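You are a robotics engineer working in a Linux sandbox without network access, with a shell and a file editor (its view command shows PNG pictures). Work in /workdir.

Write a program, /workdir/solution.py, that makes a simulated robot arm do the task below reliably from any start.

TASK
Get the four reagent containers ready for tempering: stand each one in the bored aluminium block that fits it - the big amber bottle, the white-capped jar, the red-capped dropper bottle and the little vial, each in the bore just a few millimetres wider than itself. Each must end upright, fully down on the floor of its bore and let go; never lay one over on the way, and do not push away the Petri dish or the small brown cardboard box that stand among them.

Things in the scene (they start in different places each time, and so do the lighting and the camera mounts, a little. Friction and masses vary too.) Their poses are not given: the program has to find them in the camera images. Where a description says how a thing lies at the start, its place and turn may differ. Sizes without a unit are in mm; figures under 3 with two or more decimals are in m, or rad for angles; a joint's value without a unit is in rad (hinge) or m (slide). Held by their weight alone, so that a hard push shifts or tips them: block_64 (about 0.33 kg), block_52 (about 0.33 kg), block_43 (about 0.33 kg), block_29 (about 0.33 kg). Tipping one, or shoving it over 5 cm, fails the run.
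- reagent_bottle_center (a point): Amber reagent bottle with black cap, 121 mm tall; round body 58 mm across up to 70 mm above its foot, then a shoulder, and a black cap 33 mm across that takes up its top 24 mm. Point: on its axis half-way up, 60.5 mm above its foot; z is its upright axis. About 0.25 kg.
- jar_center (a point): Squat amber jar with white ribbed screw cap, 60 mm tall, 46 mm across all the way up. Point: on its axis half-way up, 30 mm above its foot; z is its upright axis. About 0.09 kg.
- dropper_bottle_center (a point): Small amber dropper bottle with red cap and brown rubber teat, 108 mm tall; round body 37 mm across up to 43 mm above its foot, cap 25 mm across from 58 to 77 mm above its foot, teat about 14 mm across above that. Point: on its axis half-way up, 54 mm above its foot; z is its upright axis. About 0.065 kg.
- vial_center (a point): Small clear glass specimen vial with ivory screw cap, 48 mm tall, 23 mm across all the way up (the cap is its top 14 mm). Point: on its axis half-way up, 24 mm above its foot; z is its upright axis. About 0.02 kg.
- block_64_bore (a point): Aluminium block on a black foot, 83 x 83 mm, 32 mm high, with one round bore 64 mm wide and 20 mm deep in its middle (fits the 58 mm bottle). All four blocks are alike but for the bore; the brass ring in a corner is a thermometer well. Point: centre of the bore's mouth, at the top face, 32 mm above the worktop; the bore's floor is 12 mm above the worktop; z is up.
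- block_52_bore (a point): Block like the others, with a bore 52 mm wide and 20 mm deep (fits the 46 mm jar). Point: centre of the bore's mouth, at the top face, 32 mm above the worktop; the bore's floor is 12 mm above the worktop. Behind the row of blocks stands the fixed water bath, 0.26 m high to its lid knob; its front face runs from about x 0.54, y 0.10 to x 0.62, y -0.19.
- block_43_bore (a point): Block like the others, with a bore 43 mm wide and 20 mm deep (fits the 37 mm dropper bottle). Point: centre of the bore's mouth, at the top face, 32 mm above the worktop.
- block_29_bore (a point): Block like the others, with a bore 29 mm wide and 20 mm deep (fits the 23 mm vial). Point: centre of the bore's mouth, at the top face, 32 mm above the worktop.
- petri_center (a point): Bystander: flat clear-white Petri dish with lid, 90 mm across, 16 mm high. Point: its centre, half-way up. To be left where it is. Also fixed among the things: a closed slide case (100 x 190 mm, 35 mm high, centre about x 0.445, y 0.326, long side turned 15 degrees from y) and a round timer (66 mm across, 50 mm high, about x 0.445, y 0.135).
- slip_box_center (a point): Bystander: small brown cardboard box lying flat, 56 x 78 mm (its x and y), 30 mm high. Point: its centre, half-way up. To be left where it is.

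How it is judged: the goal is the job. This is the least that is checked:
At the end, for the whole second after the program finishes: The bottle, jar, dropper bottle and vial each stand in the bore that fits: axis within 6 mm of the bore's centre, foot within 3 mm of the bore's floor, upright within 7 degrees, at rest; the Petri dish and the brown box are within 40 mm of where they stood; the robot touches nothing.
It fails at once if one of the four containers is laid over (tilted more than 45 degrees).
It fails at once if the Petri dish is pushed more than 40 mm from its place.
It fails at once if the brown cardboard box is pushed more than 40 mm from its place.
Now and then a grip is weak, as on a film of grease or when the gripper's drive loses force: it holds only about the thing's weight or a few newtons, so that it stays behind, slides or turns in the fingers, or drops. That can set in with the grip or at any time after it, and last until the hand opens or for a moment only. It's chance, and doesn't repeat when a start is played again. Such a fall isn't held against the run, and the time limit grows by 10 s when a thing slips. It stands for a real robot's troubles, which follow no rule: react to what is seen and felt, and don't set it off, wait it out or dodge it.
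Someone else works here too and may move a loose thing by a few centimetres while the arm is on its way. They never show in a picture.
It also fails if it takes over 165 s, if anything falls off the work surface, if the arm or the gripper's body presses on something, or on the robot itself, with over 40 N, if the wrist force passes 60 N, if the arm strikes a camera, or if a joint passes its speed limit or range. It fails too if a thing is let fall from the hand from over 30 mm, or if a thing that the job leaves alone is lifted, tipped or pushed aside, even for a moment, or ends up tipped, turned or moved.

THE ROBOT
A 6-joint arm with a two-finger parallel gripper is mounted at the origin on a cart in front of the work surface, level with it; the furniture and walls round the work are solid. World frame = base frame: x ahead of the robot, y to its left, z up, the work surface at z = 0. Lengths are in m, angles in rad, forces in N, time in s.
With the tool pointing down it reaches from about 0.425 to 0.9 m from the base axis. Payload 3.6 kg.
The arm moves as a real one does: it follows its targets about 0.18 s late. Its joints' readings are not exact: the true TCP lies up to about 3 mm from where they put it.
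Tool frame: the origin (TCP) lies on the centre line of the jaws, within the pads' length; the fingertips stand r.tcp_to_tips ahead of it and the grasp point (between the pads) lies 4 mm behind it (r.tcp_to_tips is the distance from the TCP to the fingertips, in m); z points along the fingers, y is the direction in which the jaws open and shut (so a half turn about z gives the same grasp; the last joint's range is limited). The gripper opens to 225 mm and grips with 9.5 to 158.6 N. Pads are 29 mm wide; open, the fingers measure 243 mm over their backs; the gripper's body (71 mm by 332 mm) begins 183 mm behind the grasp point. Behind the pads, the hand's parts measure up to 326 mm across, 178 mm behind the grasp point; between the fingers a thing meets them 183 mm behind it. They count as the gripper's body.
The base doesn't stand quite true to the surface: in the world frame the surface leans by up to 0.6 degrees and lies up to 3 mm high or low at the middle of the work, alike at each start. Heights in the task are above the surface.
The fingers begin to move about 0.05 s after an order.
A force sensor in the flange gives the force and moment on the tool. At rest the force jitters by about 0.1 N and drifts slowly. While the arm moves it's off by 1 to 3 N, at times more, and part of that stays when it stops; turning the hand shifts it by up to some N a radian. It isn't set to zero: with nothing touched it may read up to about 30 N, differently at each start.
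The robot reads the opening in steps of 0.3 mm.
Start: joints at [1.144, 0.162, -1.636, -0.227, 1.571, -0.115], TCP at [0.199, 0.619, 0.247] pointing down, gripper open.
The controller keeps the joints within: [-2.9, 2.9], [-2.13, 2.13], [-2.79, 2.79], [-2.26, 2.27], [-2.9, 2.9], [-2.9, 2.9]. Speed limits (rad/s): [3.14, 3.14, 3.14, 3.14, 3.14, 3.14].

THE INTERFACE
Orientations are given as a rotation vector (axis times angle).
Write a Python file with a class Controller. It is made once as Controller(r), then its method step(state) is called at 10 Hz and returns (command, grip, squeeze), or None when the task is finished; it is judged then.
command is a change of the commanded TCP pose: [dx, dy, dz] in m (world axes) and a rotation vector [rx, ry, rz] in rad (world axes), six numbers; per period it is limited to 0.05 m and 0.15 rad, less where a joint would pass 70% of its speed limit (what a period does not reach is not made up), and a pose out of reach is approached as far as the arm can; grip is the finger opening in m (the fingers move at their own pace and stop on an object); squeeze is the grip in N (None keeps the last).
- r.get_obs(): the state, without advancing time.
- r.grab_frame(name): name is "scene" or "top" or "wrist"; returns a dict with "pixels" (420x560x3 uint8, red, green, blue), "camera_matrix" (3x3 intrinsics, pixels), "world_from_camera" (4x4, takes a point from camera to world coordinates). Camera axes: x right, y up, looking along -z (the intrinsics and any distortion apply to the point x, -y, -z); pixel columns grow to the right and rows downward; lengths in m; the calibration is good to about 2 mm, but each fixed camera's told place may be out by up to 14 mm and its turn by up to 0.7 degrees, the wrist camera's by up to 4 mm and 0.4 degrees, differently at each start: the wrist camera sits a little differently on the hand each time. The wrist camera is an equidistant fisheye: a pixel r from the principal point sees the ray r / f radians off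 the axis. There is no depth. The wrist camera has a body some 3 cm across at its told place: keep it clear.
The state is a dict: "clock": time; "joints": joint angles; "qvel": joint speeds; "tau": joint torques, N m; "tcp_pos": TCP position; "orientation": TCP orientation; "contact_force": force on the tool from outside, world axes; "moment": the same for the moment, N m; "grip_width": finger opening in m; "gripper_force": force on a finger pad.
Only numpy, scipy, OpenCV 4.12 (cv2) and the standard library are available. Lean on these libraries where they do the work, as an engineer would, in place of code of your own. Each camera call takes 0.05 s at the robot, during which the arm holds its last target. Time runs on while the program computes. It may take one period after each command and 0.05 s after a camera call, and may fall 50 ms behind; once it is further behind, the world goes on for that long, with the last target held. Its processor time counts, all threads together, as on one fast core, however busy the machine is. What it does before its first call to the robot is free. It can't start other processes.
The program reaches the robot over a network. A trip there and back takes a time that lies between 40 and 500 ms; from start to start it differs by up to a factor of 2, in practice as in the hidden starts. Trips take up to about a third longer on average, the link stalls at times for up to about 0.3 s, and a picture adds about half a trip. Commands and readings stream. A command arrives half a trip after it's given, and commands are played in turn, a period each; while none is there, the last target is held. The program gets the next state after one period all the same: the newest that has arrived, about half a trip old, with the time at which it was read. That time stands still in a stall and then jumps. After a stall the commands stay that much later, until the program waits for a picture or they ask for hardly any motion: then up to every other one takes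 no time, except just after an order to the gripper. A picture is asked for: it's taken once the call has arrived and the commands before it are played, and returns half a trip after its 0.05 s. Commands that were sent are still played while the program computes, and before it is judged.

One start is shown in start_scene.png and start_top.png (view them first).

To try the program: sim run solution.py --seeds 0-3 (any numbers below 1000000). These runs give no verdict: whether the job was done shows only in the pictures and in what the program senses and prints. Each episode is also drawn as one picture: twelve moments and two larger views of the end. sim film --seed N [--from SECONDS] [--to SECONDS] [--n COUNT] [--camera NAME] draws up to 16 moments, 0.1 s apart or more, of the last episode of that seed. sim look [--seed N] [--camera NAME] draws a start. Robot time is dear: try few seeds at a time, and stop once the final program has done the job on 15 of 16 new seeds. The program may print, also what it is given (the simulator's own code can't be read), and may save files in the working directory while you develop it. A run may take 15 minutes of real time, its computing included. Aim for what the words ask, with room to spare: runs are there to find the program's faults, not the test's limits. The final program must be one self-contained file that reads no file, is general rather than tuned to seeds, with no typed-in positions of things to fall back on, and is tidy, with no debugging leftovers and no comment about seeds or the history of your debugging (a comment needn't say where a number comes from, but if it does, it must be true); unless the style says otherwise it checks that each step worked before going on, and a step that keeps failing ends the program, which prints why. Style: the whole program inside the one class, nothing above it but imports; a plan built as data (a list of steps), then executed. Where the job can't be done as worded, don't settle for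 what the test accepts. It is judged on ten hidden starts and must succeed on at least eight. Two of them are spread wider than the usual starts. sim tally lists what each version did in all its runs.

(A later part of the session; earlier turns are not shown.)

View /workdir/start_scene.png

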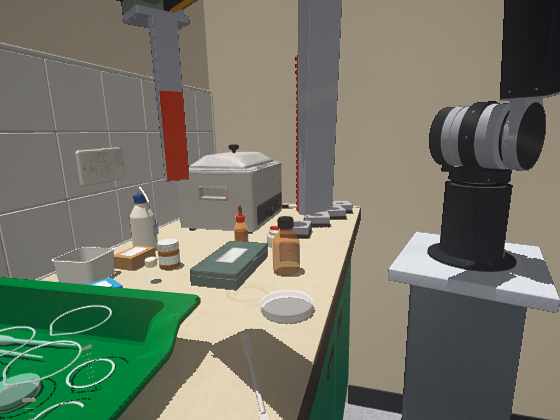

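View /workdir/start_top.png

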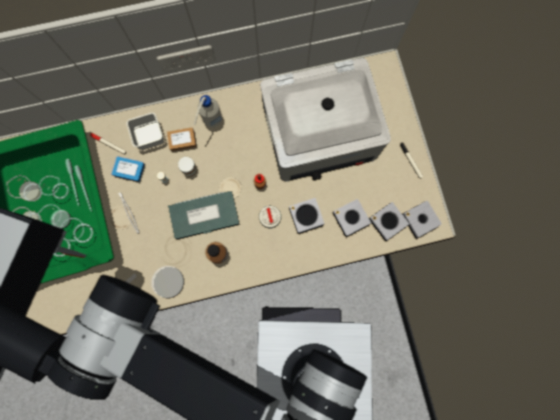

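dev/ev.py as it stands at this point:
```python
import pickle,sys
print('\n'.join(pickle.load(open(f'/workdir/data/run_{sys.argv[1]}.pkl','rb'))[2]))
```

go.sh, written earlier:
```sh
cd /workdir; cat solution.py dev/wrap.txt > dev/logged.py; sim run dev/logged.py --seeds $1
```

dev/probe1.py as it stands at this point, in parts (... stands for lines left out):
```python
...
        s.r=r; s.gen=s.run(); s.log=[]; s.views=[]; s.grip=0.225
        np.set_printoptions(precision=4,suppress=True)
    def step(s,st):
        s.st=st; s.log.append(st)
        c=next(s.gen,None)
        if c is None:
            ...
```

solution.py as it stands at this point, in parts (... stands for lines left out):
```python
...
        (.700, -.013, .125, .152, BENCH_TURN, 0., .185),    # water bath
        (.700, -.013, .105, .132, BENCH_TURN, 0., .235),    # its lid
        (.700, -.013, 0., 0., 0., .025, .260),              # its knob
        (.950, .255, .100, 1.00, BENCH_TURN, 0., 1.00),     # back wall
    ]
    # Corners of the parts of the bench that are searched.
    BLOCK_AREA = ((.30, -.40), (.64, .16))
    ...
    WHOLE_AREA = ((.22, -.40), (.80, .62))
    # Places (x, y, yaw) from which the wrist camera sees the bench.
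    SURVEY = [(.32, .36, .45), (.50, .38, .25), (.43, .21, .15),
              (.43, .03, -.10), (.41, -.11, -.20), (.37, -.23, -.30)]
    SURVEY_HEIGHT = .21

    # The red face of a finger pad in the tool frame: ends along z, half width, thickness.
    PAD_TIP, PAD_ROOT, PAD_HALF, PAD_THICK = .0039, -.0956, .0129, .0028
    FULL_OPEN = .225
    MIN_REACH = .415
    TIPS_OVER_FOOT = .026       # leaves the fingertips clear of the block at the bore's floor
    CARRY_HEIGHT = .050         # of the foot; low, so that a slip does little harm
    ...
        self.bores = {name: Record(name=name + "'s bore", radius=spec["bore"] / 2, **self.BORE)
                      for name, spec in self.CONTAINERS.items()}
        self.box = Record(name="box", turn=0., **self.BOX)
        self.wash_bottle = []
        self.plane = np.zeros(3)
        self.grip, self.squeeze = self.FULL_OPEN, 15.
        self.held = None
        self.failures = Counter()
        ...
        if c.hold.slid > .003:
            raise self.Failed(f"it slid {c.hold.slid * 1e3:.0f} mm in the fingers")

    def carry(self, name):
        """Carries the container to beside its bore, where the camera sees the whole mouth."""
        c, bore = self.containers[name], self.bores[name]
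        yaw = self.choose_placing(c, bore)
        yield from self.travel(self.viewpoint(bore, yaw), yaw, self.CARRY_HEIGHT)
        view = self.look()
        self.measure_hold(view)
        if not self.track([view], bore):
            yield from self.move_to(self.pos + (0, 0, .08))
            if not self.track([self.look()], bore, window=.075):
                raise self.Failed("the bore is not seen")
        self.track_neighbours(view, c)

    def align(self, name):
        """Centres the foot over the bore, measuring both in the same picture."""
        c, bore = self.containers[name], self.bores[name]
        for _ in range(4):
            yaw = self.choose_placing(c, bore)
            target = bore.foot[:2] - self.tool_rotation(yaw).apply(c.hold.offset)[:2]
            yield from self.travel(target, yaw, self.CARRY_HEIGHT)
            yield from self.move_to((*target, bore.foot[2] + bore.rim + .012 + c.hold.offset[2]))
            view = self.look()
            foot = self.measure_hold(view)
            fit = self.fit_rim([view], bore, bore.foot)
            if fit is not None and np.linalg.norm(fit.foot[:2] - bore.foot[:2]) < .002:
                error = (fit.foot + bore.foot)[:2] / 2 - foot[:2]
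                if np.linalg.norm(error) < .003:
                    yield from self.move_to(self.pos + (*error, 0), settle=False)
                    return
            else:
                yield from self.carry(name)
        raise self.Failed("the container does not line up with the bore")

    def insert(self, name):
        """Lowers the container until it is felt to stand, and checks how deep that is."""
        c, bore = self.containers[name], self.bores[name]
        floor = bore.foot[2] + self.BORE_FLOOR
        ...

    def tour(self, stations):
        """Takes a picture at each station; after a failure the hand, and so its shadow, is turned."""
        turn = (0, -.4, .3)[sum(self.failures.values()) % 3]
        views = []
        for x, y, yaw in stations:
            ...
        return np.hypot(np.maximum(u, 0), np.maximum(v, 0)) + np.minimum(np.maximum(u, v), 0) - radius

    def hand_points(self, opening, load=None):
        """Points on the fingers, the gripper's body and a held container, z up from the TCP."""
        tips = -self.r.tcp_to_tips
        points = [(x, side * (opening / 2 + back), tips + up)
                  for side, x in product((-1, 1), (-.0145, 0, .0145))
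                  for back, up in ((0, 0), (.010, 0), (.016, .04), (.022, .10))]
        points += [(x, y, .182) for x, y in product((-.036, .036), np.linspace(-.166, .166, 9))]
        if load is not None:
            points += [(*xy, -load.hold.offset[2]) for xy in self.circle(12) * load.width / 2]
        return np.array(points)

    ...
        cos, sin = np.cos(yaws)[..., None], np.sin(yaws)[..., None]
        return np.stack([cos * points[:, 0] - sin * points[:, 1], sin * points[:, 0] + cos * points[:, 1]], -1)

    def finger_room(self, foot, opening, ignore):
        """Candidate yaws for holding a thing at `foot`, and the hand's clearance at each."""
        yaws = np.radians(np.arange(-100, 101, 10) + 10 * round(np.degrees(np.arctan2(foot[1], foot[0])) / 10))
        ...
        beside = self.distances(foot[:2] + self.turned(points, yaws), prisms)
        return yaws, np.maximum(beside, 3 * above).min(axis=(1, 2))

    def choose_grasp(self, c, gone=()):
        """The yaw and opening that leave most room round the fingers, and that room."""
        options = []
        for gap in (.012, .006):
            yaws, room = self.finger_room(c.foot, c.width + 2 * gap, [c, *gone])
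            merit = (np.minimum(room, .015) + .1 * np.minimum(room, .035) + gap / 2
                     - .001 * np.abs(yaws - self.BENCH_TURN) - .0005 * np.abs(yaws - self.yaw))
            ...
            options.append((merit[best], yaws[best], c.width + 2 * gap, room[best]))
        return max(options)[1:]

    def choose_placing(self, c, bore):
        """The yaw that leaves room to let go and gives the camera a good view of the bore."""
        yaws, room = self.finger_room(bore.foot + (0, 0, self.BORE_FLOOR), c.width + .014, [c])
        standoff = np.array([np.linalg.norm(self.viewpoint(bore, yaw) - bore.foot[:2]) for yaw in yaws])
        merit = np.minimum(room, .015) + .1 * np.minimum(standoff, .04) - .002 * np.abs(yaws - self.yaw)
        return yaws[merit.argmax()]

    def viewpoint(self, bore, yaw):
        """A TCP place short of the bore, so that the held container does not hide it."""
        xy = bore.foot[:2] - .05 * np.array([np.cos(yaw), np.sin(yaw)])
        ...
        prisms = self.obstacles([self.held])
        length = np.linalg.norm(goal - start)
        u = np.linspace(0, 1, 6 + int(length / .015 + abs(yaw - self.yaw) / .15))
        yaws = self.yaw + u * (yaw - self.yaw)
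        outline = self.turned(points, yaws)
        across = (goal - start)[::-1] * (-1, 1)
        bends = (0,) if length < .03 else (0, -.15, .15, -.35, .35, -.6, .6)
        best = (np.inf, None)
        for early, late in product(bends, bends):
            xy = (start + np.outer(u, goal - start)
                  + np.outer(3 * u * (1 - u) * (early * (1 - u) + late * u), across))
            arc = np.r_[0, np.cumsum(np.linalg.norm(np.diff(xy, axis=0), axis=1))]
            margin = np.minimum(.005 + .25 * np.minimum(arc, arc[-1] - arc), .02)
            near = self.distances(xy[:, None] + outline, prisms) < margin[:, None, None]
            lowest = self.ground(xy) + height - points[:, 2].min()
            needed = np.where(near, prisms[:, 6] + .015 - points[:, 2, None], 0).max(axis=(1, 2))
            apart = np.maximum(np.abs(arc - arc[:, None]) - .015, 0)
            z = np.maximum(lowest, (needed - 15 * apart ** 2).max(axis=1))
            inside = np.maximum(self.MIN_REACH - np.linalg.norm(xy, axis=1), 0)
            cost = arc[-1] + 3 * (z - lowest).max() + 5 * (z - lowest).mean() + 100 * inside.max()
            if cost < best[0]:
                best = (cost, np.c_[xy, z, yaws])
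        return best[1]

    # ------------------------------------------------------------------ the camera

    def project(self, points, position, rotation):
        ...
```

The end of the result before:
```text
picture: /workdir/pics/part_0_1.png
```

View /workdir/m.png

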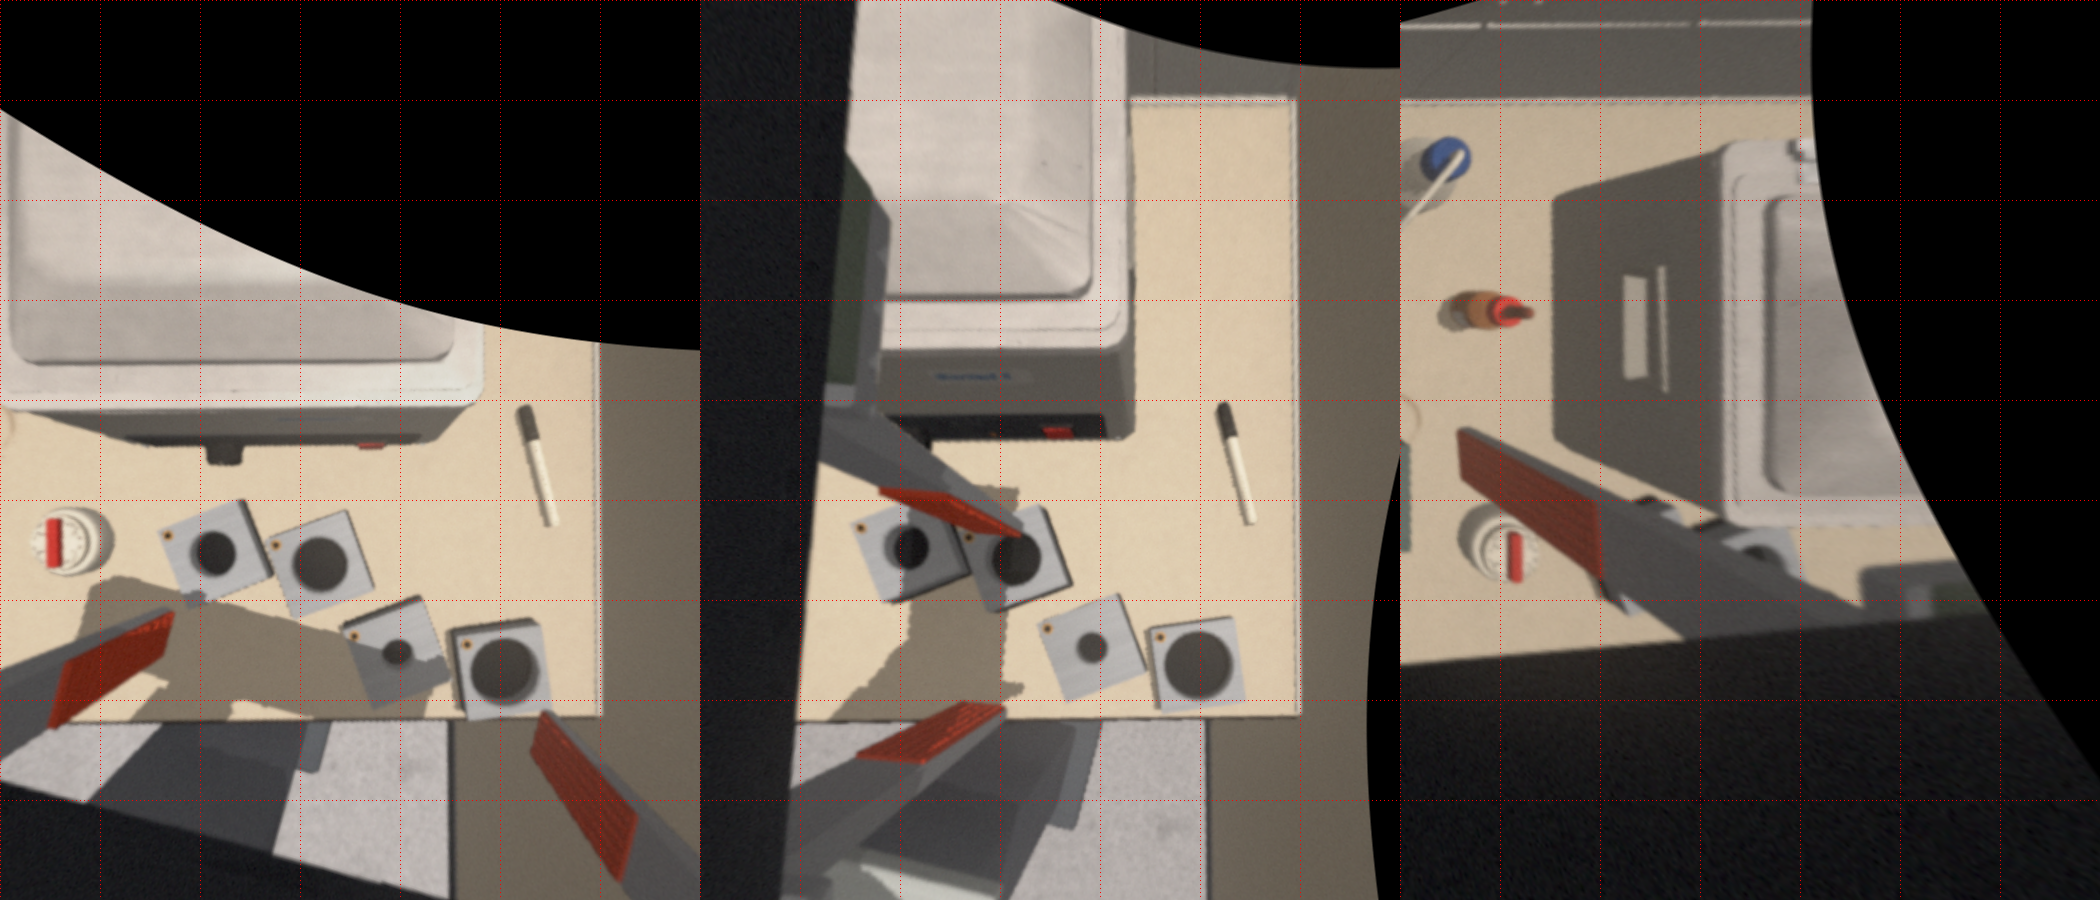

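```bash
cd /workdir; python3 - <<'E'
exec(open('dev/ed.py').read())
rep('''        (.950, .255, .100, 1.00, BENCH_TURN, 0., 1.00),     # back wall
''','''        (.966, .259, .100, 1.00, BENCH_TURN, .012, 1.00),   # back wall
        (.638, -.450, 1.00, .100, BENCH_TURN, .008, 1.00),  # side wall
''')
rep("(.41, -.11, -.20), (.37, -.23, -.30)]","(.41, -.09, -.20), (.39, -.18, -.45)]")
rep("(0, -.4, .3)[","(0, -.4, -.2)[")
cut("    def carry(","    def insert(",'''    def carry(self, name):
        """Carries the container to just over its bore."""
        c, bore = self.containers[name], self.bores[name]
        yaw = self.choose_placing(c, bore)
        yield from self.travel(bore.foot[:2] - self.tool_rotation(yaw).apply(c.hold.offset)[:2],
                               yaw, self.CARRY_HEIGHT)
        yield from self.move_to((*self.pos[:2], self.ground(bore.foot) + self.CARRY_HEIGHT + c.hold.offset[2]))

    def align(self, name):
        """Centres the foot over the bore, measuring both in the same picture."""
        c, bore = self.containers[name], self.bores[name]
        for _ in range(5):
            view = self.look()
            foot = self.measure_hold(view)
            if not self.track([view], bore):
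                yield from self.look_for_bore(bore)
            elif np.linalg.norm(bore.foot[:2] - foot[:2]) < .004:
                yield from self.move_to(self.pos + (*(bore.foot[:2] - foot[:2]), 0), settle=False)
                return
            yield from self.carry(name)
        raise self.Failed("the container does not line up with the bore")

    def look_for_bore(self, bore):
        """Looks from places round a bore that was moved to where the hand's load hides it."""
        spots = bore.foot[:2] + self.turned(np.array([(-.06, 0), (-.03, .06), (-.03, -.06), (0, .08), (0, -.08)]),
                                            np.array(self.yaw))
        for xy in spots:
            room = self.clearance(np.r_[xy, self.TRAVEL_HEIGHT], np.array([self.yaw]), self.held.width)
            if room[0] > .01 and np.linalg.norm(xy) > self.MIN_REACH - .015:
                yield from self.travel(xy, self.yaw, self.CARRY_HEIGHT + .02)
                if self.track([self.look()], bore, window=.06):
                    return
        raise self.Failed("the bore is not seen")

''')
rep('''        if load is not None:
            points +=''','''        points += [(self.mount[0][0] + x, -self.mount[0][1] + y, .265) for x, y in .025 * self.circle(4)]
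        if load is not None:
            points +=''')
rep("the gripper's body and a held container, z up","gripper body, camera and a held container, z up")
rep("Points on the fingers, gripper body","Points on the fingers, gripper body")
cut("    def finger_room(","    def choose_grasp",'''    def clearance(self, foot, yaws, opening, ignore=()):
        """The hand's distance from the obstacles, at each yaw, when it holds a thing at `foot`."""
        points, prisms = self.hand_points(opening), self.obstacles([self.held, *ignore])
        above = foot[2] + self.TIPS_OVER_FOOT + self.r.tcp_to_tips + points[:, 2, None] - prisms[:, 6]
        beside = self.distances(foot[:2] + self.turned(points, yaws), prisms)
        return np.maximum(beside, 3 * above).min(axis=(1, 2))

''')
rep('''        options = []
        for gap in (.012, .006):
            yaws, room = self.finger_room(c.foot, c.width + 2 * gap, [c, *gone])''','''        options, yaws = [], self.YAWS
        for gap in (.012, .006):
            room = self.clearance(c.foot, yaws, c.width + 2 * gap, [c, *gone])''')
rep("    MIN_REACH =","    YAWS = np.radians(np.arange(-95, 106, 10))  # within the last joint's range all over the bench\n    MIN_REACH =")
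cut("    def choose_placing","    def route",'''    def choose_placing(self, c, bore):
        """The yaw that leaves room to let go, turning the hand no further than it must."""
        room = self.clearance(bore.foot + (0, 0, self.BORE_FLOOR), self.YAWS, c.width + .014)
        if room.max() < 0:
            raise self.Failed("no room for the hand at the bore")
        return self.YAWS[np.argmax(np.minimum(room, .02) - .002 * np.abs(self.YAWS - self.yaw))]

''')
cut("        yaws = self.yaw + u *","            xy = (start",'''        across = (goal - start)[::-1] * (-1, 1)
        bends = (0,) if length < .03 else (0, -.2, .2, -.5, .5)
        turning = [u] if abs(yaw - self.yaw) < .05 else [u, 1 - (1 - u) ** 3, u ** 3]
        best = (np.inf, None)
        for early, late, progress in product(bends, bends, turning):
            yaws = self.yaw + progress * (yaw - self.yaw)
''')
rep("            margin = np.minimum(.005","""            detour = arc[-1] + 100 * max(self.MIN_REACH - np.linalg.norm(xy, axis=1).min(), 0)
            if detour >= best[0]:
                continue
            margin = np.minimum(.005""")
rep("xy[:, None] + outline","xy[:, None] + self.turned(points, yaws)")
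cut("            inside = np.maximum(self.MIN","    # ------------------------------------------------------------------ the camera",'''            cost = detour + 3 * (z - lowest).max() + 5 * (z - lowest).mean()
            if cost < best[0] and z.max() < .35:
                best = (cost, np.c_[xy, z, yaws])
        if best[1] is None:
            raise self.Failed("no way is clear of the walls")
        return best[1]

''')
rep("margin = np.minimum(.005 + .25","margin = np.minimum(.003 + .25")
rep("        self.wash_bottle = []\n","        self.wash_bottle = []\n        self.intrinsics = self.told_mount = self.mount = None\n")
save()
w=open('dev/wrap.txt').read()
i=w.index("        s.log.append");
w=w[:i]+'''        s.log.append((st,s.pos.copy(),s.yaw,s.grip,s.cur))
        if s.fh is None:
            s.tag=int(abs(st['contact_force'][0])*1000); s.fh=open('/workdir/data/run_%d.pkl'%s.tag,'wb'); s.n=(0,0,0)
            open('/workdir/data/tags','a').write('%d\\n'%s.tag)
        pickle.dump((s.log[s.n[0]:],s.frames[s.n[1]:],s.events[s.n[2]:]),s.fh); s.fh.flush(); s.n=(len(s.log),len(s.frames),len(s.events))
        if c is None: print('tag',s.tag,'plane',s.plane*1e3)
        return c
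'''
w=w.replace("s.cur=None\n","s.cur=None; s.fh=None\n")
open('dev/wrap.txt','w').write(w)
E
cat > dev/ev.py <<'E'
import pickle,sys
def rd(tag):
    L=[[],[],[]];f=open(f'/workdir/data/run_{tag}.pkl','rb')
    try:
        while 1:
            for a,b in zip(L,pickle.load(f)): a+=b
    except EOFError: return L
if __name__=='__main__': print('\n'.join(rd(sys.argv[1])[2]).replace('array',''))
E
sed -i "s/^log,F,ev=.*/from ev import rd;log,F,ev=rd(sys.argv[1])/" dev/vv.py
time sh dev/go.sh 1; python3 dev/ev.py 1991
```

```text
seed 1: ran (98.37 s, 1.62 s of it while the program computed)
  peaks (forces smoothed over 0.04 s; joint_speed as a share of its limit): {'wrist_N': 19.6, 'joint_speed': 0.53}
  printed:
    35.6 s: lift vial failed: the container slipped out of the fingers
    42.2 s: lift vial failed: the container slipped out of the fingers
    Done after 96.8 s: all four containers stand in their bores.
    tag 1991 plane [-3.9  1.1  4.7]
seed 1 drawn, picture: /workdir/pics/film_6_1.png
1 run
0.0 #-1 survey None
9.1 #6     fit jar's bore (([ 482.3, -100.9,   -4.7]), 'd', ([-0.7, -0.9, -4.7]), 'r-0.23 s0.97')
9.1 #6     fit dropper's bore None
9.1 #6     fit bottle's bore (([ 429.2, -294.5,   -6.3]), 'd', ([-1.3, -2.5, -6.3]), 'r-0.11 s0.99')
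9.1 #6     fit jar's bore (([ 427.4, -287.6,   -2.7]), 'd', ([-0.1, -1.6, -2.7]), 'r0.24 s0.54')
9.1 #6     fit vial's bore (([ 419.5, -193.5,   -5.8]), 'd', ([-0.5, -0.5, -5.8]), 'r-0.01 s0.99')
9.1 #6     fit dropper's bore (([466.9,  -2.2,  -4.1]), 'd', ([-1.1,  0.3, -4.1]), 'r-0.20 s0.91')
9.1 #6     fit bottle (([562.8, 342. ,  -3.2]), 'd', ([ 0.8, -1. , -3.2]), 'r-0.18 s0.78')
9.1 #6     fit jar (([529.4, 461.6,  -3.7]), 'd', ([ 0.4,  1.6, -3.7]), 'r-0.21 s0.91')
9.1 #6     fit dropper (([657.2, 213.9,   0.7]), 'd', ([ 0.7, -0.1,  0.7]), 'r-0.36 s0.74')
9.1 #6     fit vial (([346.7, 238.3,  -1.6]), 'd', ([ 0.7,  0.3, -1.6]), 'r-0.07 s0.86')
9.1 #6 approach bottle
13.3 #7     fit bottle (([564.1, 340.9,  -2.7]), 'd', ([ 1.3, -1.1, -0. ]), 'r-0.07 s0.98')
13.3 #7     fit jar (([530. , 460. ,  -2.2]), 'd', ([ 0.7, -1.5, -0. ]), 'r-0.25 s1.00')
13.3 #7     fit dropper (([658.1, 211.3,  -3.2]), 'd', ([ 0.9, -2.6,  0. ]), 'r0.13 s0.97')
13.3 #7 grasp bottle
16.6 #8     fit bottle (([564.4, 341. ,  -2.7]), 'd', ([ 0.1, -0.1, -0. ]), 'r-0.37 s0.85')
16.6 #8 lift bottle
17.6 #9     fit bottle (([564.2, 341. ,  21.8]), 'd', ([ 0.2,  0.2, -0. ]), 'r-0.38 s0.94')
17.6 #9     hold [564.  340.8  21.3] [ 0.   0.1 35.1] slid 0.5
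17.6 #9 carry bottle
23.4 #9 align bottle
23.4 #10     fit bottle (([ 429.1, -294.6,   44.8]), 'd', ([-0. , -0.1, -0. ]), 'r-0.38 s0.94')
23.4 #10     hold [ 429.1 -294.5   44.9] [ 0.   0.1 35. ] slid 0.4
23.4 #10     fit bottle's bore None
23.4 #10     fit bottle's bore (([ 427.8, -295.1,   -5.8]), 'd', ([ 1.1, -1.1, -0. ]), 'r-0.10 s1.00')
23.7 #10 insert bottle
26.9 #11     fit bottle (([ 429.1, -296.1,    6.4]), 'd', ([-0.4, -0.4, -0. ]), 'r-0.37 s0.93')
26.9 #11     hold [ 429.4 -295.7    7.5] [ 0.   0.1 33.9] slid -0.7
26.9 #11 release bottle
27.3 #12     fit bottle (([ 429.1, -296.4,    6.2]), 'd', ([-0.3, -0.7, -0. ]), 'r-0.23 s0.92')
28.2 #12 approach vial
31.6 #13     fit vial (([345.8, 238. ,  -3.4]), 'd', ([-1. , -0.3,  0. ]), 'r0.03 s0.98')
32.9 #14     fit vial (([345.5, 238. ,  -3.4]), 'd', ([-0.3,  0. ,  0. ]), 'r0.02 s1.00')
32.9 #14 grasp vial
34.7 #15     fit vial (([345.6, 238.3,  -3.4]), 'd', ([-0., -0.,  0.]), 'r0.19 s0.93')
34.7 #15 lift vial
35.6 #15 free_hand vial
37.3 #15 search vial
37.3 #16     fit vial (([344.3, 237. ,  -3.4]), 'd', ([ 0.7, -0.4,  0. ]), 'r-0.01 s1.00')
37.3 #16 approach vial
38.1 #17     fit vial (([344.3, 236.8,  -3.4]), 'd', ([-0. , -0.2,  0. ]), 'r-0.03 s0.98')
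39.5 #18     fit vial (([344.3, 237. ,  -3.4]), 'd', ([0. , 0.2, 0. ]), 'r-0.00 s1.00')
39.5 #18 grasp vial
41.3 #19     fit vial (([344.2, 236.6,  -3.4]), 'd', ([-0.5, -0.2,  0. ]), 'r0.09 s1.00')
41.3 #19 lift vial
42.2 #19 free_hand vial
43.9 #19 search vial
43.9 #20     fit vial (([340.3, 234.7,  -3.4]), 'd', ([-2.2, -1.3,  0. ]), 'r0.01 s1.00')
43.9 #20 approach vial
44.8 #21     fit vial (([340.3, 234.8,  -3.4]), 'd', ([-0. ,  0.1,  0. ]), 'r-0.01 s1.00')
46.2 #22     fit vial (([340.4, 234.7,  -3.4]), 'd', ([ 0.1, -0.2,  0. ]), 'r0.01 s0.98')
46.2 #22 grasp vial
48.0 #23     fit vial (([340.3, 234.8,  -3.4]), 'd', ([-0.3, -0.2,  0. ]), 'r0.02 s1.00')
48.0 #23 lift vial
49.0 #24     fit vial (([339.6, 234.6,  20.8]), 'd', ([-0. ,  0.2, -0. ]), 'r0.02 s1.00')
49.0 #24     hold [339.6 234.5  20.8] [-0.4  0.1 34.6] slid 0.0
49.0 #24 carry vial
53.1 #24 align vial
53.1 #25     fit vial (([ 419.5, -193.1,   45.2]), 'd', ([-0. ,  0.1,  0. ]), 'r0.03 s1.00')
53.1 #25     hold [ 419.5 -193.2   45. ] [-0.4  0.1 34.7] slid 0.1
53.1 #25     fit vial's bore (([ 418.7, -193.3,   -5.3]), 'd', ([-0.7,  0.2, -0. ]), 'r-0.08 s1.00')
53.3 #25 insert vial
56.4 #26     fit vial (([ 420.1, -194.2,    7.1]), 'd', ([-0.1, -0.1,  0. ]), 'r0.03 s0.96')
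56.4 #26     hold [ 420.1 -194.1    7. ] [-0.4  0.1 34.9] slid 0.3
56.4 #26 release vial
56.9 #27     fit vial (([ 419.8, -194.1,    6.7]), 'd', ([-0.3,  0.1,  0. ]), 'r0.14 s1.00')
57.4 #27 approach jar
60.9 #28     fit jar (([531.2, 460.3,  -2.2]), 'd', ([ 1.2,  0.3, -0. ]), 'r-0.10 s1.00')
62.1 #29     fit jar (([531.3, 460.6,  -2.2]), 'd', ([ 0.1,  0.3, -0. ]), 'r-0.22 s0.98')
62.1 #29 grasp jar
64.2 #30     fit jar (([531.4, 461.2,  -2.2]), 'd', ([ 0. ,  0.2, -0. ]), 'r-0.21 s0.88')
64.2 #30 lift jar
65.2 #31     fit jar (([531.1, 460.8,  22.3]), 'd', ([ 0. , -0.2, -0. ]), 'r-0.21 s0.97')
65.2 #31     hold [531.  461.   22.2] [ 0.  -0.2 34.6] slid 0.0
65.2 #31 carry jar
69.9 #31 align jar
69.9 #32     fit jar (([ 482.2, -101. ,   45.7]), 'd', ([-0.1, -0.1,  0. ]), 'r-0.21 s1.00')
69.9 #32     hold [ 482.3 -101.    45.9] [ 0.  -0.2 34.4] slid -0.2
69.9 #32     fit jar's bore (([ 482.1, -101.8,   -4.8]), 'd', ([-0.2, -0.9, -0. ]), 'r-0.10 s1.00')
70.1 #32 insert jar
73.2 #33     fit jar (([ 484. , -102.1,    8.3]), 'd', ([-0.2, -0.1, -0. ]), 'r-0.21 s0.97')
73.2 #33     hold [ 484.2 -102.     8.2] [ 0.  -0.2 34.6] slid -0.0
73.2 #33 release jar
73.7 #34     fit jar (([ 483.5, -102.2,    7.2]), 'd', ([-0.7, -0.2, -0. ]), 'r-0.11 s0.98')
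74.4 #34 approach dropper
77.6 #35     fit dropper (([656.8, 212.5,  -3.2]), 'd', ([-1.3,  1.2,  0. ]), 'r0.14 s0.95')
78.6 #36     fit dropper (([656.9, 212.4,  -3.2]), 'd', ([ 0. , -0.1,  0. ]), 'r0.17 s1.00')
78.6 #36 grasp dropper
81.4 #37     fit dropper (([657.3, 212. ,  -3.2]), 'd', ([ 0.3, -0.8,  0. ]), 'r0.24 s1.00')
81.4 #37 lift dropper
82.5 #38     fit dropper (([656.9, 212. ,  21.3]), 'd', ([-0.,  0.,  0.]), 'r0.24 s1.00')
82.5 #38     hold [656.9 211.9  21.2] [ 0.8 -0.1 34.6] slid 0.1
82.5 #38 carry dropper
86.4 #38 align dropper
86.4 #39     fit dropper (([465.6,  -2.1,  45.1]), 'd', ([-0. , -0.1,  0. ]), 'r0.24 s1.00')
86.4 #39     hold [465.6  -2.   45.3] [ 0.8 -0.1 34.5] slid -0.1
86.4 #39     fit dropper's bore (([467.1,  -2.5,  -4.4]), 'd', ([ 0.2, -0.3, -0. ]), 'r-0.12 s1.00')
86.8 #39 insert dropper
90.0 #40     fit dropper (([470.2,  -3. ,   7.9]), 'd', ([-0.2, -0.1,  0. ]), 'r0.24 s0.94')
90.0 #40     hold [470.3  -2.8   7.4] [ 0.8 -0.1 35. ] slid 0.4
90.0 #40 release dropper
90.4 #41     fit dropper (([469.7,  -2.9,   7.6]), 'd', ([-0.7, -0.1,  0. ]), 'r0.26 s1.00')
91.2 #41 inspect None
96.8 #44     fit bottle (([ 430.6, -295.2,    6.8]), 'd', ([1.1, 0.4, 0.6]), 'r-0.12 s0.85')
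96.8 #44     fit jar (([ 483.8, -101.4,    7.8]), 'd', ([-0.4,  0.6,  0.6]), 'r-0.10 s0.92')
96.8 #44     fit dropper (([469.7,  -2.1,  12.9]), 'd', ([-0.7,  0.8,  5.3]), 'r0.22 s0.95')
96.8 #44     fit vial (([ 421. , -193.6,    8.2]), 'd', ([0.9, 0.6, 1.5]), 'r-0.04 s0.94')

real	5m17.903s
user	0m0.075s
sys	0m0.012s
```

View /workdir/pics/film_6_1.png

```bash
cd /workdir; cat > dev/tr.py <<'E'
from ev import *;import numpy as np
np.set_printoptions(precision=1,suppress=True,linewidth=200)
L=rd(sys.argv[1])[0]
for a,b in zip(sys.argv[2::2],sys.argv[3::2]):
  for st,p,y,g,cur in L:
    if float(a)<=st['clock']<=float(b): print('%.2f'%st['clock'],cur,p*1e3,(st['tcp_pos']-p)*1e3,'F',st['contact_force'],'M',st['moment']*100,'w %.1f g %.1f'%(st['grip_width']*1e3,st['gripper_force']))
  print()
E
python3 dev/tr.py 1991 33.8 36.2 41 42.5 86.5 90.5 25 27.3
```

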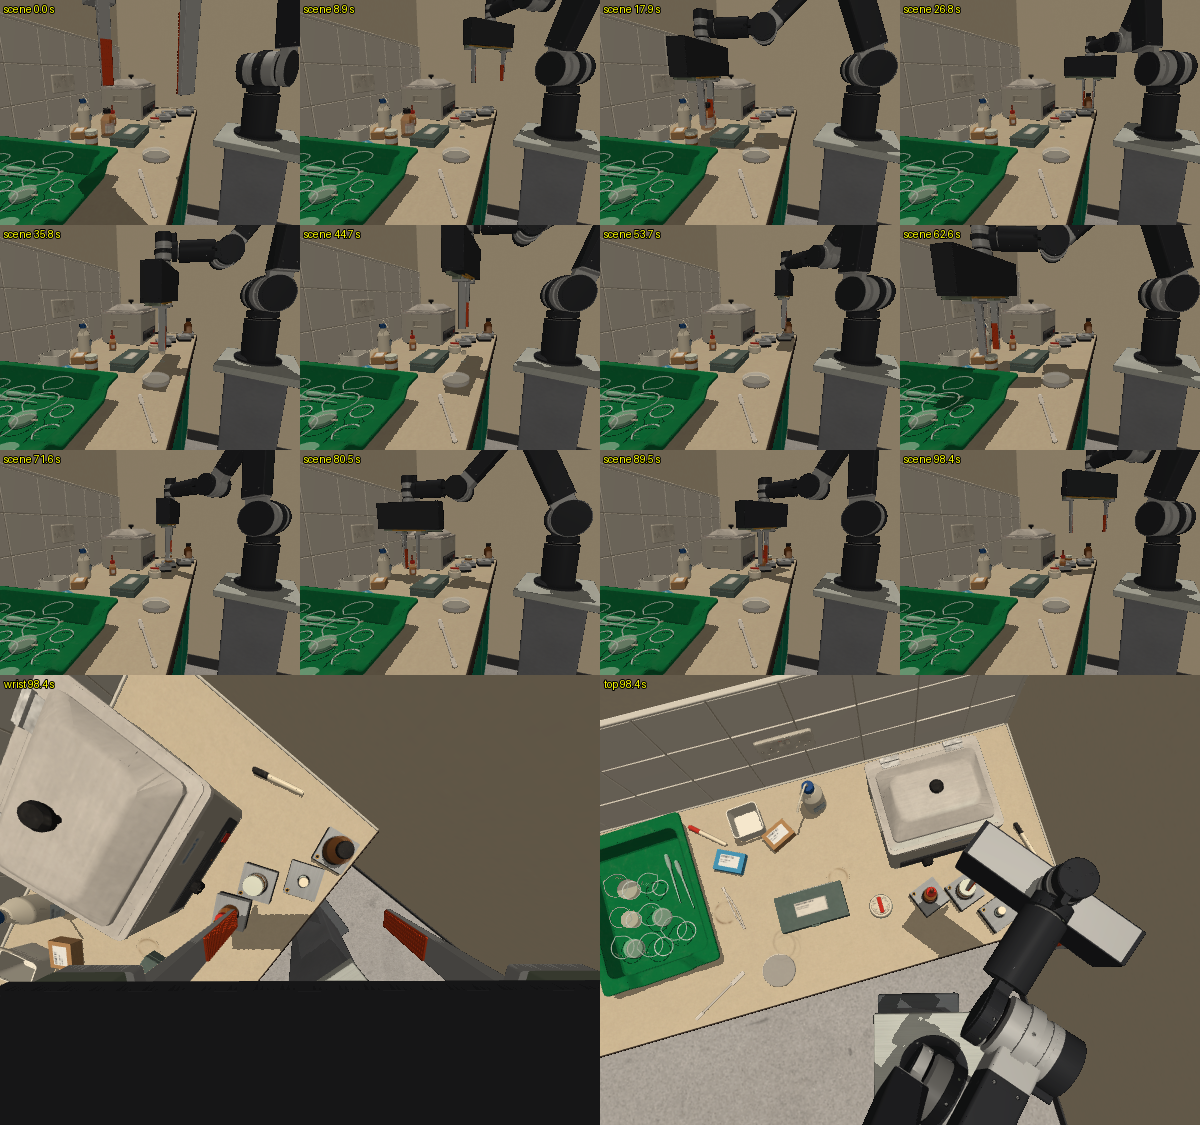

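```text
33.84 ('grasp', 'vial') [345.5 238.   30.6] [-0.1  0.3  6.2] F [ -2.8 -12.7  -5.3] M [ -4.9  10.1 -20.9] w 47.1 g 0.0
33.94 ('grasp', 'vial') [345.5 238.   30.6] [-0.1  0.3  2.5] F [ -3.3 -13.3  -6. ] M [ -4.6  13.6 -22.4] w 47.1 g 0.0
34.04 ('grasp', 'vial') [345.5 238.   30.6] [-0.1  0.3  1.1] F [ -3.  -13.6  -5.6] M [ -3.4  12.  -20.1] w 47.1 g 0.0
34.14 ('grasp', 'vial') [345.5 238.   30.6] [0.  0.4 0.7] F [ -2.7 -13.4  -5.1] M [ -4.2  11.7 -21.5] w 47.1 g 0.0
34.24 ('grasp', 'vial') [345.5 238.   30.6] [0.1 0.4 0.7] F [ -3.  -13.3  -4.8] M [ -3.9  14.  -22.7] w 47.1 g 0.0
34.34 ('grasp', 'vial') [345.5 238.   30.6] [0.1 0.4 0.6] F [ -3.  -13.3  -5. ] M [ -5.   12.2 -23.2] w 47.1 g 0.0
34.44 ('grasp', 'vial') [345.5 238.   30.6] [0.1 0.4 0.6] F [ -3.1 -13.1  -4.8] M [ -2.7  13.8 -23.5] w 39.6 g 0.0
34.54 ('grasp', 'vial') [345.5 238.   30.6] [0.1 0.4 0.5] F [ -3.  -12.9  -4.9] M [ -4.   13.9 -23.4] w 26.9 g 0.0
34.64 ('grasp', 'vial') [345.5 238.   30.6] [0.1 0.4 0.5] F [ -2.7 -13.2  -4.8] M [ -2.7  12.3 -22.8] w 23.3 g 12.0
34.74 ('lift', 'vial') [345.5 238.   33.2] [ 0.1  0.4 -2.1] F [ -2.9 -13.3  -5.1] M [ -7.8  11.4 -24.9] w 23.5 g 8.5
34.99 ('lift', 'vial') [345.5 238.   39.4] [ 0.1  0.4 -8.3] F [ -2.9 -13.5  -4.9] M [ -6.6  10.5 -21.8] w 23.8 g 1.4
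35.09 ('lift', 'vial') [345.5 238.   46.8] [  0.1   0.4 -15.7] F [ -3.  -13.4  -4.9] M [ -5.2  10.4 -23.5] w 23.8 g 1.4
35.19 ('lift', 'vial') [345.5 238.   53. ] [ -2.6  -0.9 -22. ] F [ -4.  -14.3  -7.8] M [-15.   25.1 -21.7] w 23.3 g 2.2
35.28 ('lift', 'vial') [345.5 238.   55.6] [ -4.2  -1.5 -21.1] F [ -3.3 -13.6  -6.9] M [ -6.1  15.7 -21.3] w 23.3 g 1.4
35.38 ('lift', 'vial') [345.5 238.   55.6] [ -3.3  -1.2 -14.3] F [ -2.2 -12.4  -6. ] M [ -4.7   9.1 -23.7] w 23.3 g 1.4
35.48 ('lift', 'vial') [345.5 238.   55.6] [-3.  -1.  -8.5] F [ -2.6 -13.5  -4.6] M [ -4.9  14.  -22.4] w 23.0 g 1.4
35.59 ('free_hand', 'vial') [345.5 238.   55.6] [-1.9 -0.5 -3.7] F [ -3.1 -12.6  -4.5] M [  3.6   9.8 -22.1] w 14.1 g 0.0
35.69 ('free_hand', 'vial') [345.5 238.   55.6] [-1.1 -0.2 -1.5] F [ -2.8 -13.3  -4.9] M [ -2.9  11.6 -21.7] w 1.7 g 0.0
35.79 ('free_hand', 'vial') [345.5 238.   55.6] [-0.7  0.  -0.5] F [ -3.  -13.6  -5.4] M [ -5.6  11.1 -21. ] w 8.9 g 0.0
35.89 ('free_hand', 'vial') [345.5 238.   55.6] [-0.4  0.2 -0. ] F [ -3.2 -13.3  -5.5] M [ -3.1  10.5 -21.2] w 21.6 g 0.0
35.99 ('free_hand', 'vial') [345.5 238.   55.6] [-0.2  0.2  0.2] F [ -3.3 -13.4  -5.2] M [ -3.6  12.9 -21.6] w 33.8 g 0.0
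36.09 ('free_hand', 'vial') [345.5 238.   61.7] [-0.1  0.3 -5.7] F [ -3.2 -13.2  -5.8] M [ -2.2  12.9 -23. ] w 36.6 g 0.0
36.19 ('free_hand', 'vial') [345.5 238.   77.3] [  0.    0.3 -21.2] F [ -3.3 -13.1  -5.6] M [ -4.8  12.8 -22. ] w 36.8 g 0.0

41.02 ('grasp', 'vial') [344.3 237.   30.6] [ 0.4 -0.   0.6] F [ -3.2 -12.6  -4.8] M [ -2.6  15.9 -21.4] w 41.6 g 0.0
41.12 ('grasp', 'vial') [344.3 237.   30.6] [ 0.4 -0.1  0.6] F [ -2.8 -12.8  -4.8] M [ -3.7  13.9 -22.1] w 29.1 g 0.0
41.22 ('grasp', 'vial') [344.3 237.   30.6] [ 0.3 -0.1  0.6] F [ -2.7 -13.1  -5. ] M [ -5.8  11.9 -20.3] w 23.0 g 12.0
41.32 ('lift', 'vial') [344.3 237.   33.2] [ 0.4 -0.1 -2. ] F [ -2.9 -13.1  -4.5] M [ -3.9  12.3 -21.4] w 23.0 g 12.0
41.58 ('lift', 'vial') [344.3 237.   39.4] [ 0.3 -0.1 -8.3] F [ -3.  -13.   -4.8] M [ -2.5  15.1 -21.6] w 23.3 g 1.8
41.67 ('lift', 'vial') [344.3 237.   46.8] [  0.3  -0.1 -15.7] F [ -2.8 -13.   -4.7] M [ -2.3  14.3 -21.9] w 23.3 g 1.8
41.77 ('lift', 'vial') [344.3 237.   53. ] [ -2.   -1.1 -22. ] F [ -2.1 -12.7  -5.4] M [  0.4   1.2 -22.9] w 23.3 g 1.8
41.88 ('lift', 'vial') [344.3 237.   55.6] [ -3.8  -2.  -20.5] F [ -2.8 -14.   -6.2] M [ -4.   13.9 -21.8] w 23.3 g 1.8
41.98 ('lift', 'vial') [344.3 237.   55.6] [ -3.1  -1.6 -13.8] F [ -2.6 -13.2  -5.1] M [ -3.6  11.1 -22.1] w 23.3 g 1.8
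42.08 ('lift', 'vial') [344.3 237.   55.6] [-2.8 -1.5 -8.1] F [ -4.  -14.2  -5. ] M [ -6.3  14.5 -23.3] w 23.0 g 1.8
42.17 ('free_hand', 'vial') [344.3 237.   55.6] [-1.7 -1.  -3.7] F [ -2.8 -13.   -3.7] M [ -3.5   5.3 -22.4] w 14.1 g 0.1
42.27 ('free_hand', 'vial') [344.3 237.   55.6] [-0.9 -0.7 -1.6] F [ -2.6 -13.3  -4.8] M [ -3.3  11.4 -23. ] w 1.7 g 0.0
42.38 ('free_hand', 'vial') [344.3 237.   55.6] [-0.5 -0.4 -0.6] F [ -2.9 -13.5  -5.5] M [ -5.8  11.4 -21.5] w 8.9 g 0.0
42.48 ('free_hand', 'vial') [344.3 237.   55.6] [-0.1 -0.3 -0.1] F [ -2.5 -13.6  -5.8] M [ -4.5  11.8 -21.8] w 21.6 g 0.0

86.65 ('align', 'dropper') [467.7  -2.6  80.3] [-2.8  0.7 -0.5] F [ -6.  -11.5  -6.8] M [  9.9  18.7 -20.2] w 36.6 g 15.0
86.76 ('insert', 'dropper') [467.7  -2.6  78.8] [-1.8  0.5  1.6] F [ -5.4 -11.5  -5.9] M [  3.8  11.7 -21.1] w 36.6 g 15.0
86.86 ('insert', 'dropper') [467.7  -2.6  77.3] [-1.1  0.4  3.3] F [ -5.5 -11.2  -6.1] M [  3.4  13.1 -22. ] w 36.6 g 15.0
86.96 ('insert', 'dropper') [467.7  -2.6  75.8] [-0.3  0.2  4.6] F [ -5.7 -11.8  -5.9] M [  0.1  15.4 -21.2] w 36.6 g 15.0
87.05 ('insert', 'dropper') [467.7  -2.6  74.3] [ 0.7 -0.2  5.8] F [ -5.3 -11.6  -5.7] M [  2.9  16.  -20.9] w 36.6 g 15.0
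87.16 ('insert', 'dropper') [467.7  -2.6  72.8] [ 2.3 -0.5  7. ] F [ -6.3 -12.3  -5.6] M [  5.4  15.8 -22.4] w 36.6 g 15.0
87.25 ('insert', 'dropper') [467.7  -2.6  71.3] [ 3.7 -0.7  8.3] F [ -5.4 -11.1  -6.1] M [  4.2  15.2 -21.4] w 36.6 g 15.0
87.36 ('insert', 'dropper') [467.7  -2.6  69.8] [ 3.5 -0.7  8. ] F [ -5.5 -11.3  -5.6] M [  3.6  12.9 -23.1] w 36.6 g 15.0
87.46 ('insert', 'dropper') [467.7  -2.6  68.3] [ 2.1 -0.4  6.9] F [ -5.  -11.6  -5.8] M [  4.3  15.6 -22.6] w 36.6 g 15.0
87.56 ('insert', 'dropper') [467.7  -2.6  66.8] [ 1.2 -0.3  6.2] F [ -5.  -11.1  -5.5] M [  2.4  15.3 -19. ] w 36.6 g 15.0
87.66 ('insert', 'dropper') [467.7  -2.6  65.3] [ 0.8 -0.1  5.9] F [ -5.4 -11.4  -6. ] M [  3.9  12.5 -20.1] w 36.6 g 15.0
87.76 ('insert', 'dropper') [467.7  -2.6  63.8] [0.5 0.1 5.7] F [ -5.2 -11.9  -5.6] M [  2.3  13.5 -20.8] w 36.6 g 15.0
87.85 ('insert', 'dropper') [467.7  -2.6  62.3] [0.3 0.2 5.7] F [ -5.4 -11.2  -5.5] M [  3.6  12.3 -20.4] w 36.6 g 15.0
87.96 ('insert', 'dropper') [467.7  -2.6  60.8] [0.2 0.2 5.5] F [ -5.1 -11.9  -5.1] M [  1.7  13.  -21.3] w 36.6 g 15.0
88.06 ('insert', 'dropper') [467.7  -2.6  59.3] [0.2 0.2 5.5] F [ -5.4 -11.4  -5.6] M [  3.6  12.4 -22.7] w 36.6 g 15.0
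88.15 ('insert', 'dropper') [467.7  -2.6  57.8] [0.2 0.2 5.5] F [ -5.3 -11.5  -5.6] M [  5.1  13.3 -21.6] w 36.6 g 15.0
88.25 ('insert', 'dropper') [467.7  -2.6  56.3] [0.2 0.2 5.5] F [ -5.2 -11.6  -5.8] M [  3.1  11.4 -20.7] w 36.6 g 15.0
88.36 ('insert', 'dropper') [467.7  -2.6  54.8] [0.2 0.2 5.4] F [ -4.9 -11.7  -6.2] M [  2.8  12.5 -21.3] w 36.6 g 15.0
88.46 ('insert', 'dropper') [467.7  -2.6  53.3] [0.1 0.2 5.4] F [ -4.8 -11.6  -5.3] M [  1.9  12.8 -22.2] w 36.6 g 15.0
88.56 ('insert', 'dropper') [467.7  -2.6  51.8] [0.2 0.2 5.4] F [ -5.  -11.9  -5.3] M [  2.4  13.1 -19.7] w 36.6 g 15.0
88.66 ('insert', 'dropper') [467.7  -2.6  50.3] [0.1 0.2 5.4] F [ -5.  -11.4  -5.9] M [  4.4  12.1 -20.8] w 36.6 g 15.0
88.76 ('insert', 'dropper') [467.7  -2.6  48.8] [0.1 0.2 5.4] F [ -4.7 -12.   -5.2] M [  3.2  12.8 -23. ] w 36.6 g 15.0
88.86 ('insert', 'dropper') [467.7  -2.6  47.3] [0.1 0.2 5.4] F [ -5.1 -11.5  -5.4] M [  2.7  12.9 -21.1] w 36.6 g 15.0
88.96 ('insert', 'dropper') [467.7  -2.6  45.8] [0.1 0.2 5.4] F [ -5.5 -11.3  -5.8] M [  3.1  12.4 -21.4] w 36.6 g 15.0
89.05 ('insert', 'dropper') [467.7  -2.6  44.3] [0.1 0.2 5.5] F [ -5.4 -11.8  -5.8] M [  3.2  14.7 -21. ] w 36.6 g 15.0
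89.16 ('insert', 'dropper') [467.7  -2.6  43.5] [0.1 0.2 4.6] F [ -5.4 -11.6  -5.6] M [  1.8  11.  -22.1] w 36.6 g 15.0
89.26 ('insert', 'dropper') [467.7  -2.6  42.8] [0.1 0.2 3.9] F [ -5.2 -11.3  -5.6] M [  4.3  11.9 -22.4] w 36.6 g 15.0
89.36 ('insert', 'dropper') [467.7  -2.6  42. ] [0.1 0.2 3.3] F [ -5.  -11.3  -5.3] M [  4.7  11.6 -22.5] w 36.6 g 15.0
89.46 ('insert', 'dropper') [467.7  -2.6  41.3] [0.1 0.2 3.1] F [ -5.4 -11.3  -5.6] M [  2.7  12.7 -21. ] w 36.6 g 15.0
89.56 ('insert', 'dropper') [467.7  -2.6  40.5] [0.2 0.2 3. ] F [ -5.3 -11.6  -5.7] M [  2.5  13.8 -22.5] w 36.6 g 15.0
89.66 ('insert', 'dropper') [467.7  -2.6  39.8] [0.1 0.2 3. ] F [ -5.2 -11.7  -5.6] M [  3.7  13.9 -19.9] w 36.6 g 15.0
89.76 ('insert', 'dropper') [467.7  -2.6  42.4] [0.7 0.1 0. ] F [ -7.9 -11.4   3.6] M [ 13.8  92.1 -20.3] w 36.6 g 15.0
89.86 ('insert', 'dropper') [467.7  -2.6  42.4] [ 1.5 -0.  -0. ] F [-12.7 -10.8  15.2] M [ 36.7 252.9 -20.5] w 36.6 g 15.0
89.96 ('release', 'dropper') [467.7  -2.6  42.4] [ 1.7 -0.1  0. ] F [-11.5 -10.7  12.5] M [ 37.5 219.3 -20.9] w 36.6 g 15.0
90.20 ('release', 'dropper') [467.7  -2.6  42.4] [ 1.7 -0.1 -0. ] F [-11.4 -10.6  12.3] M [ 39.  219.2 -22.6] w 36.6 g 15.0
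90.30 ('release', 'dropper') [467.7  -2.6  42.4] [ 1.   0.1 -0.5] F [ -5.2 -12.2  -4.7] M [ -1.9  10.8 -21.7] w 43.8 g 0.0
90.40 ('release', 'dropper') [467.7  -2.6  47.5] [-0.2  0.3 -6.4] F [ -4.8 -11.7  -5.6] M [  1.6  13.  -21.8] w 50.1 g 0.0

25.07 ('insert', 'bottle') [ 427.9 -295.1   56.8] [0.1 0.2 5.4] F [  3.8 -11.   -7.2] M [-12.3  -1.6  -9.9] w 58.2 g 20.0
25.17 ('insert', 'bottle') [ 427.9 -295.1   55.3] [0.1 0.3 5.4] F [  3.7 -10.8  -6.9] M [-10.3  -0.  -10.1] w 58.2 g 20.0
25.27 ('insert', 'bottle') [ 427.9 -295.1   53.8] [0.1 0.2 5.4] F [  3.8 -10.8  -7. ] M [-10.9  -0.7  -9.2] w 58.2 g 20.0
25.36 ('insert', 'bottle') [ 427.9 -295.1   52.3] [0.1 0.3 5.5] F [  3.6 -10.5  -7.6] M [-10.5  -1.  -10.8] w 58.2 g 20.0
25.47 ('insert', 'bottle') [ 427.9 -295.1   50.8] [0.1 0.2 5.4] F [  3.3 -11.   -7.2] M [-13.4   0.7  -9.9] w 58.2 g 20.0
25.56 ('insert', 'bottle') [ 427.9 -295.1   49.3] [0.1 0.3 5.5] F [  3.7 -10.9  -7.7] M [-12.1  -0.1  -7.4] w 58.2 g 20.0
25.67 ('insert', 'bottle') [ 427.9 -295.1   47.8] [0.2 0.3 5.4] F [  3.8 -11.1  -7.4] M [-13.4  -0.   -5.6] w 58.2 g 20.0
25.77 ('insert', 'bottle') [ 427.9 -295.1   46.3] [0.3 0.4 5.4] F [  3.6 -10.5  -7.5] M [-13.   -0.5  -9.8] w 58.2 g 20.0
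25.87 ('insert', 'bottle') [ 427.9 -295.1   44.8] [0.3 0.4 5.4] F [  3.6 -10.4  -7.4] M [-14.7   0.1  -9. ] w 58.2 g 20.0
25.97 ('insert', 'bottle') [ 427.9 -295.1   43.3] [0.3 0.4 5.4] F [  3.7 -10.6  -7.1] M [-14.9   0.4  -9.1] w 58.2 g 20.0
26.07 ('insert', 'bottle') [ 427.9 -295.1   42.6] [0.2 0.4 4.6] F [  4.2 -11.1  -7.1] M [-13.5   1.7  -9.2] w 58.2 g 20.0
26.17 ('insert', 'bottle') [ 427.9 -295.1   41.8] [0.3 0.4 3.9] F [  3.4 -10.7  -7.6] M [-13.    0.4  -9.3] w 58.2 g 20.0
26.27 ('insert', 'bottle') [ 427.9 -295.1   41.1] [0.2 0.4 3.3] F [  3.9 -11.   -7.6] M [-13.8  -0.8 -10.1] w 58.2 g 20.0
26.37 ('insert', 'bottle') [ 427.9 -295.1   40.3] [0.2 0.4 3. ] F [  3.5 -10.7  -7.6] M [-10.6   0.7 -10.9] w 58.2 g 20.0
26.47 ('insert', 'bottle') [ 427.9 -295.1   39.6] [0.3 0.4 3. ] F [  3.4 -10.6  -7.7] M [-13.5  -0.7  -8.3] w 58.2 g 20.0
26.57 ('insert', 'bottle') [ 427.9 -295.1   38.8] [0.3 0.4 2.9] F [  3.6 -10.7  -7.7] M [-13.7  -1.   -9. ] w 58.2 g 20.0
26.67 ('insert', 'bottle') [ 427.9 -295.1   41.5] [0.7 0.  0. ] F [ 1.4 -9.1  2.1] M [45.6 68.6 -8.3] w 58.2 g 20.0
26.76 ('insert', 'bottle') [ 427.9 -295.1   41.5] [ 1.2 -0.4 -0.1] F [-0.4 -7.7  9.8] M [101.3 133.1  -7.1] w 58.2 g 20.0
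26.87 ('release', 'bottle') [ 427.9 -295.1   41.5] [ 1.4 -0.6 -0. ] F [ 0.2 -8.1  8.5] M [ 90.9 121.1  -9.4] w 58.2 g 20.0
27.11 ('release', 'bottle') [ 427.9 -295.1   41.5] [ 1.4 -0.6 -0. ] F [ 0.  -8.1  8.5] M [ 92.  121.1  -9.2] w 58.2 g 20.0
27.21 ('release', 'bottle') [ 427.9 -295.1   41.5] [ 1.2 -0.5 -0.2] F [  4.  -11.5  -3.4] M [-18.1  -5.   -9.5] w 65.6 g 0.0
27.30 ('release', 'bottle') [ 427.9 -295.1   47.3] [ 0.4  0.3 -6.8] F [  3.4 -10.9  -5.3] M [-13.7   1.3  -9.5] w 71.2 g 0.0
```

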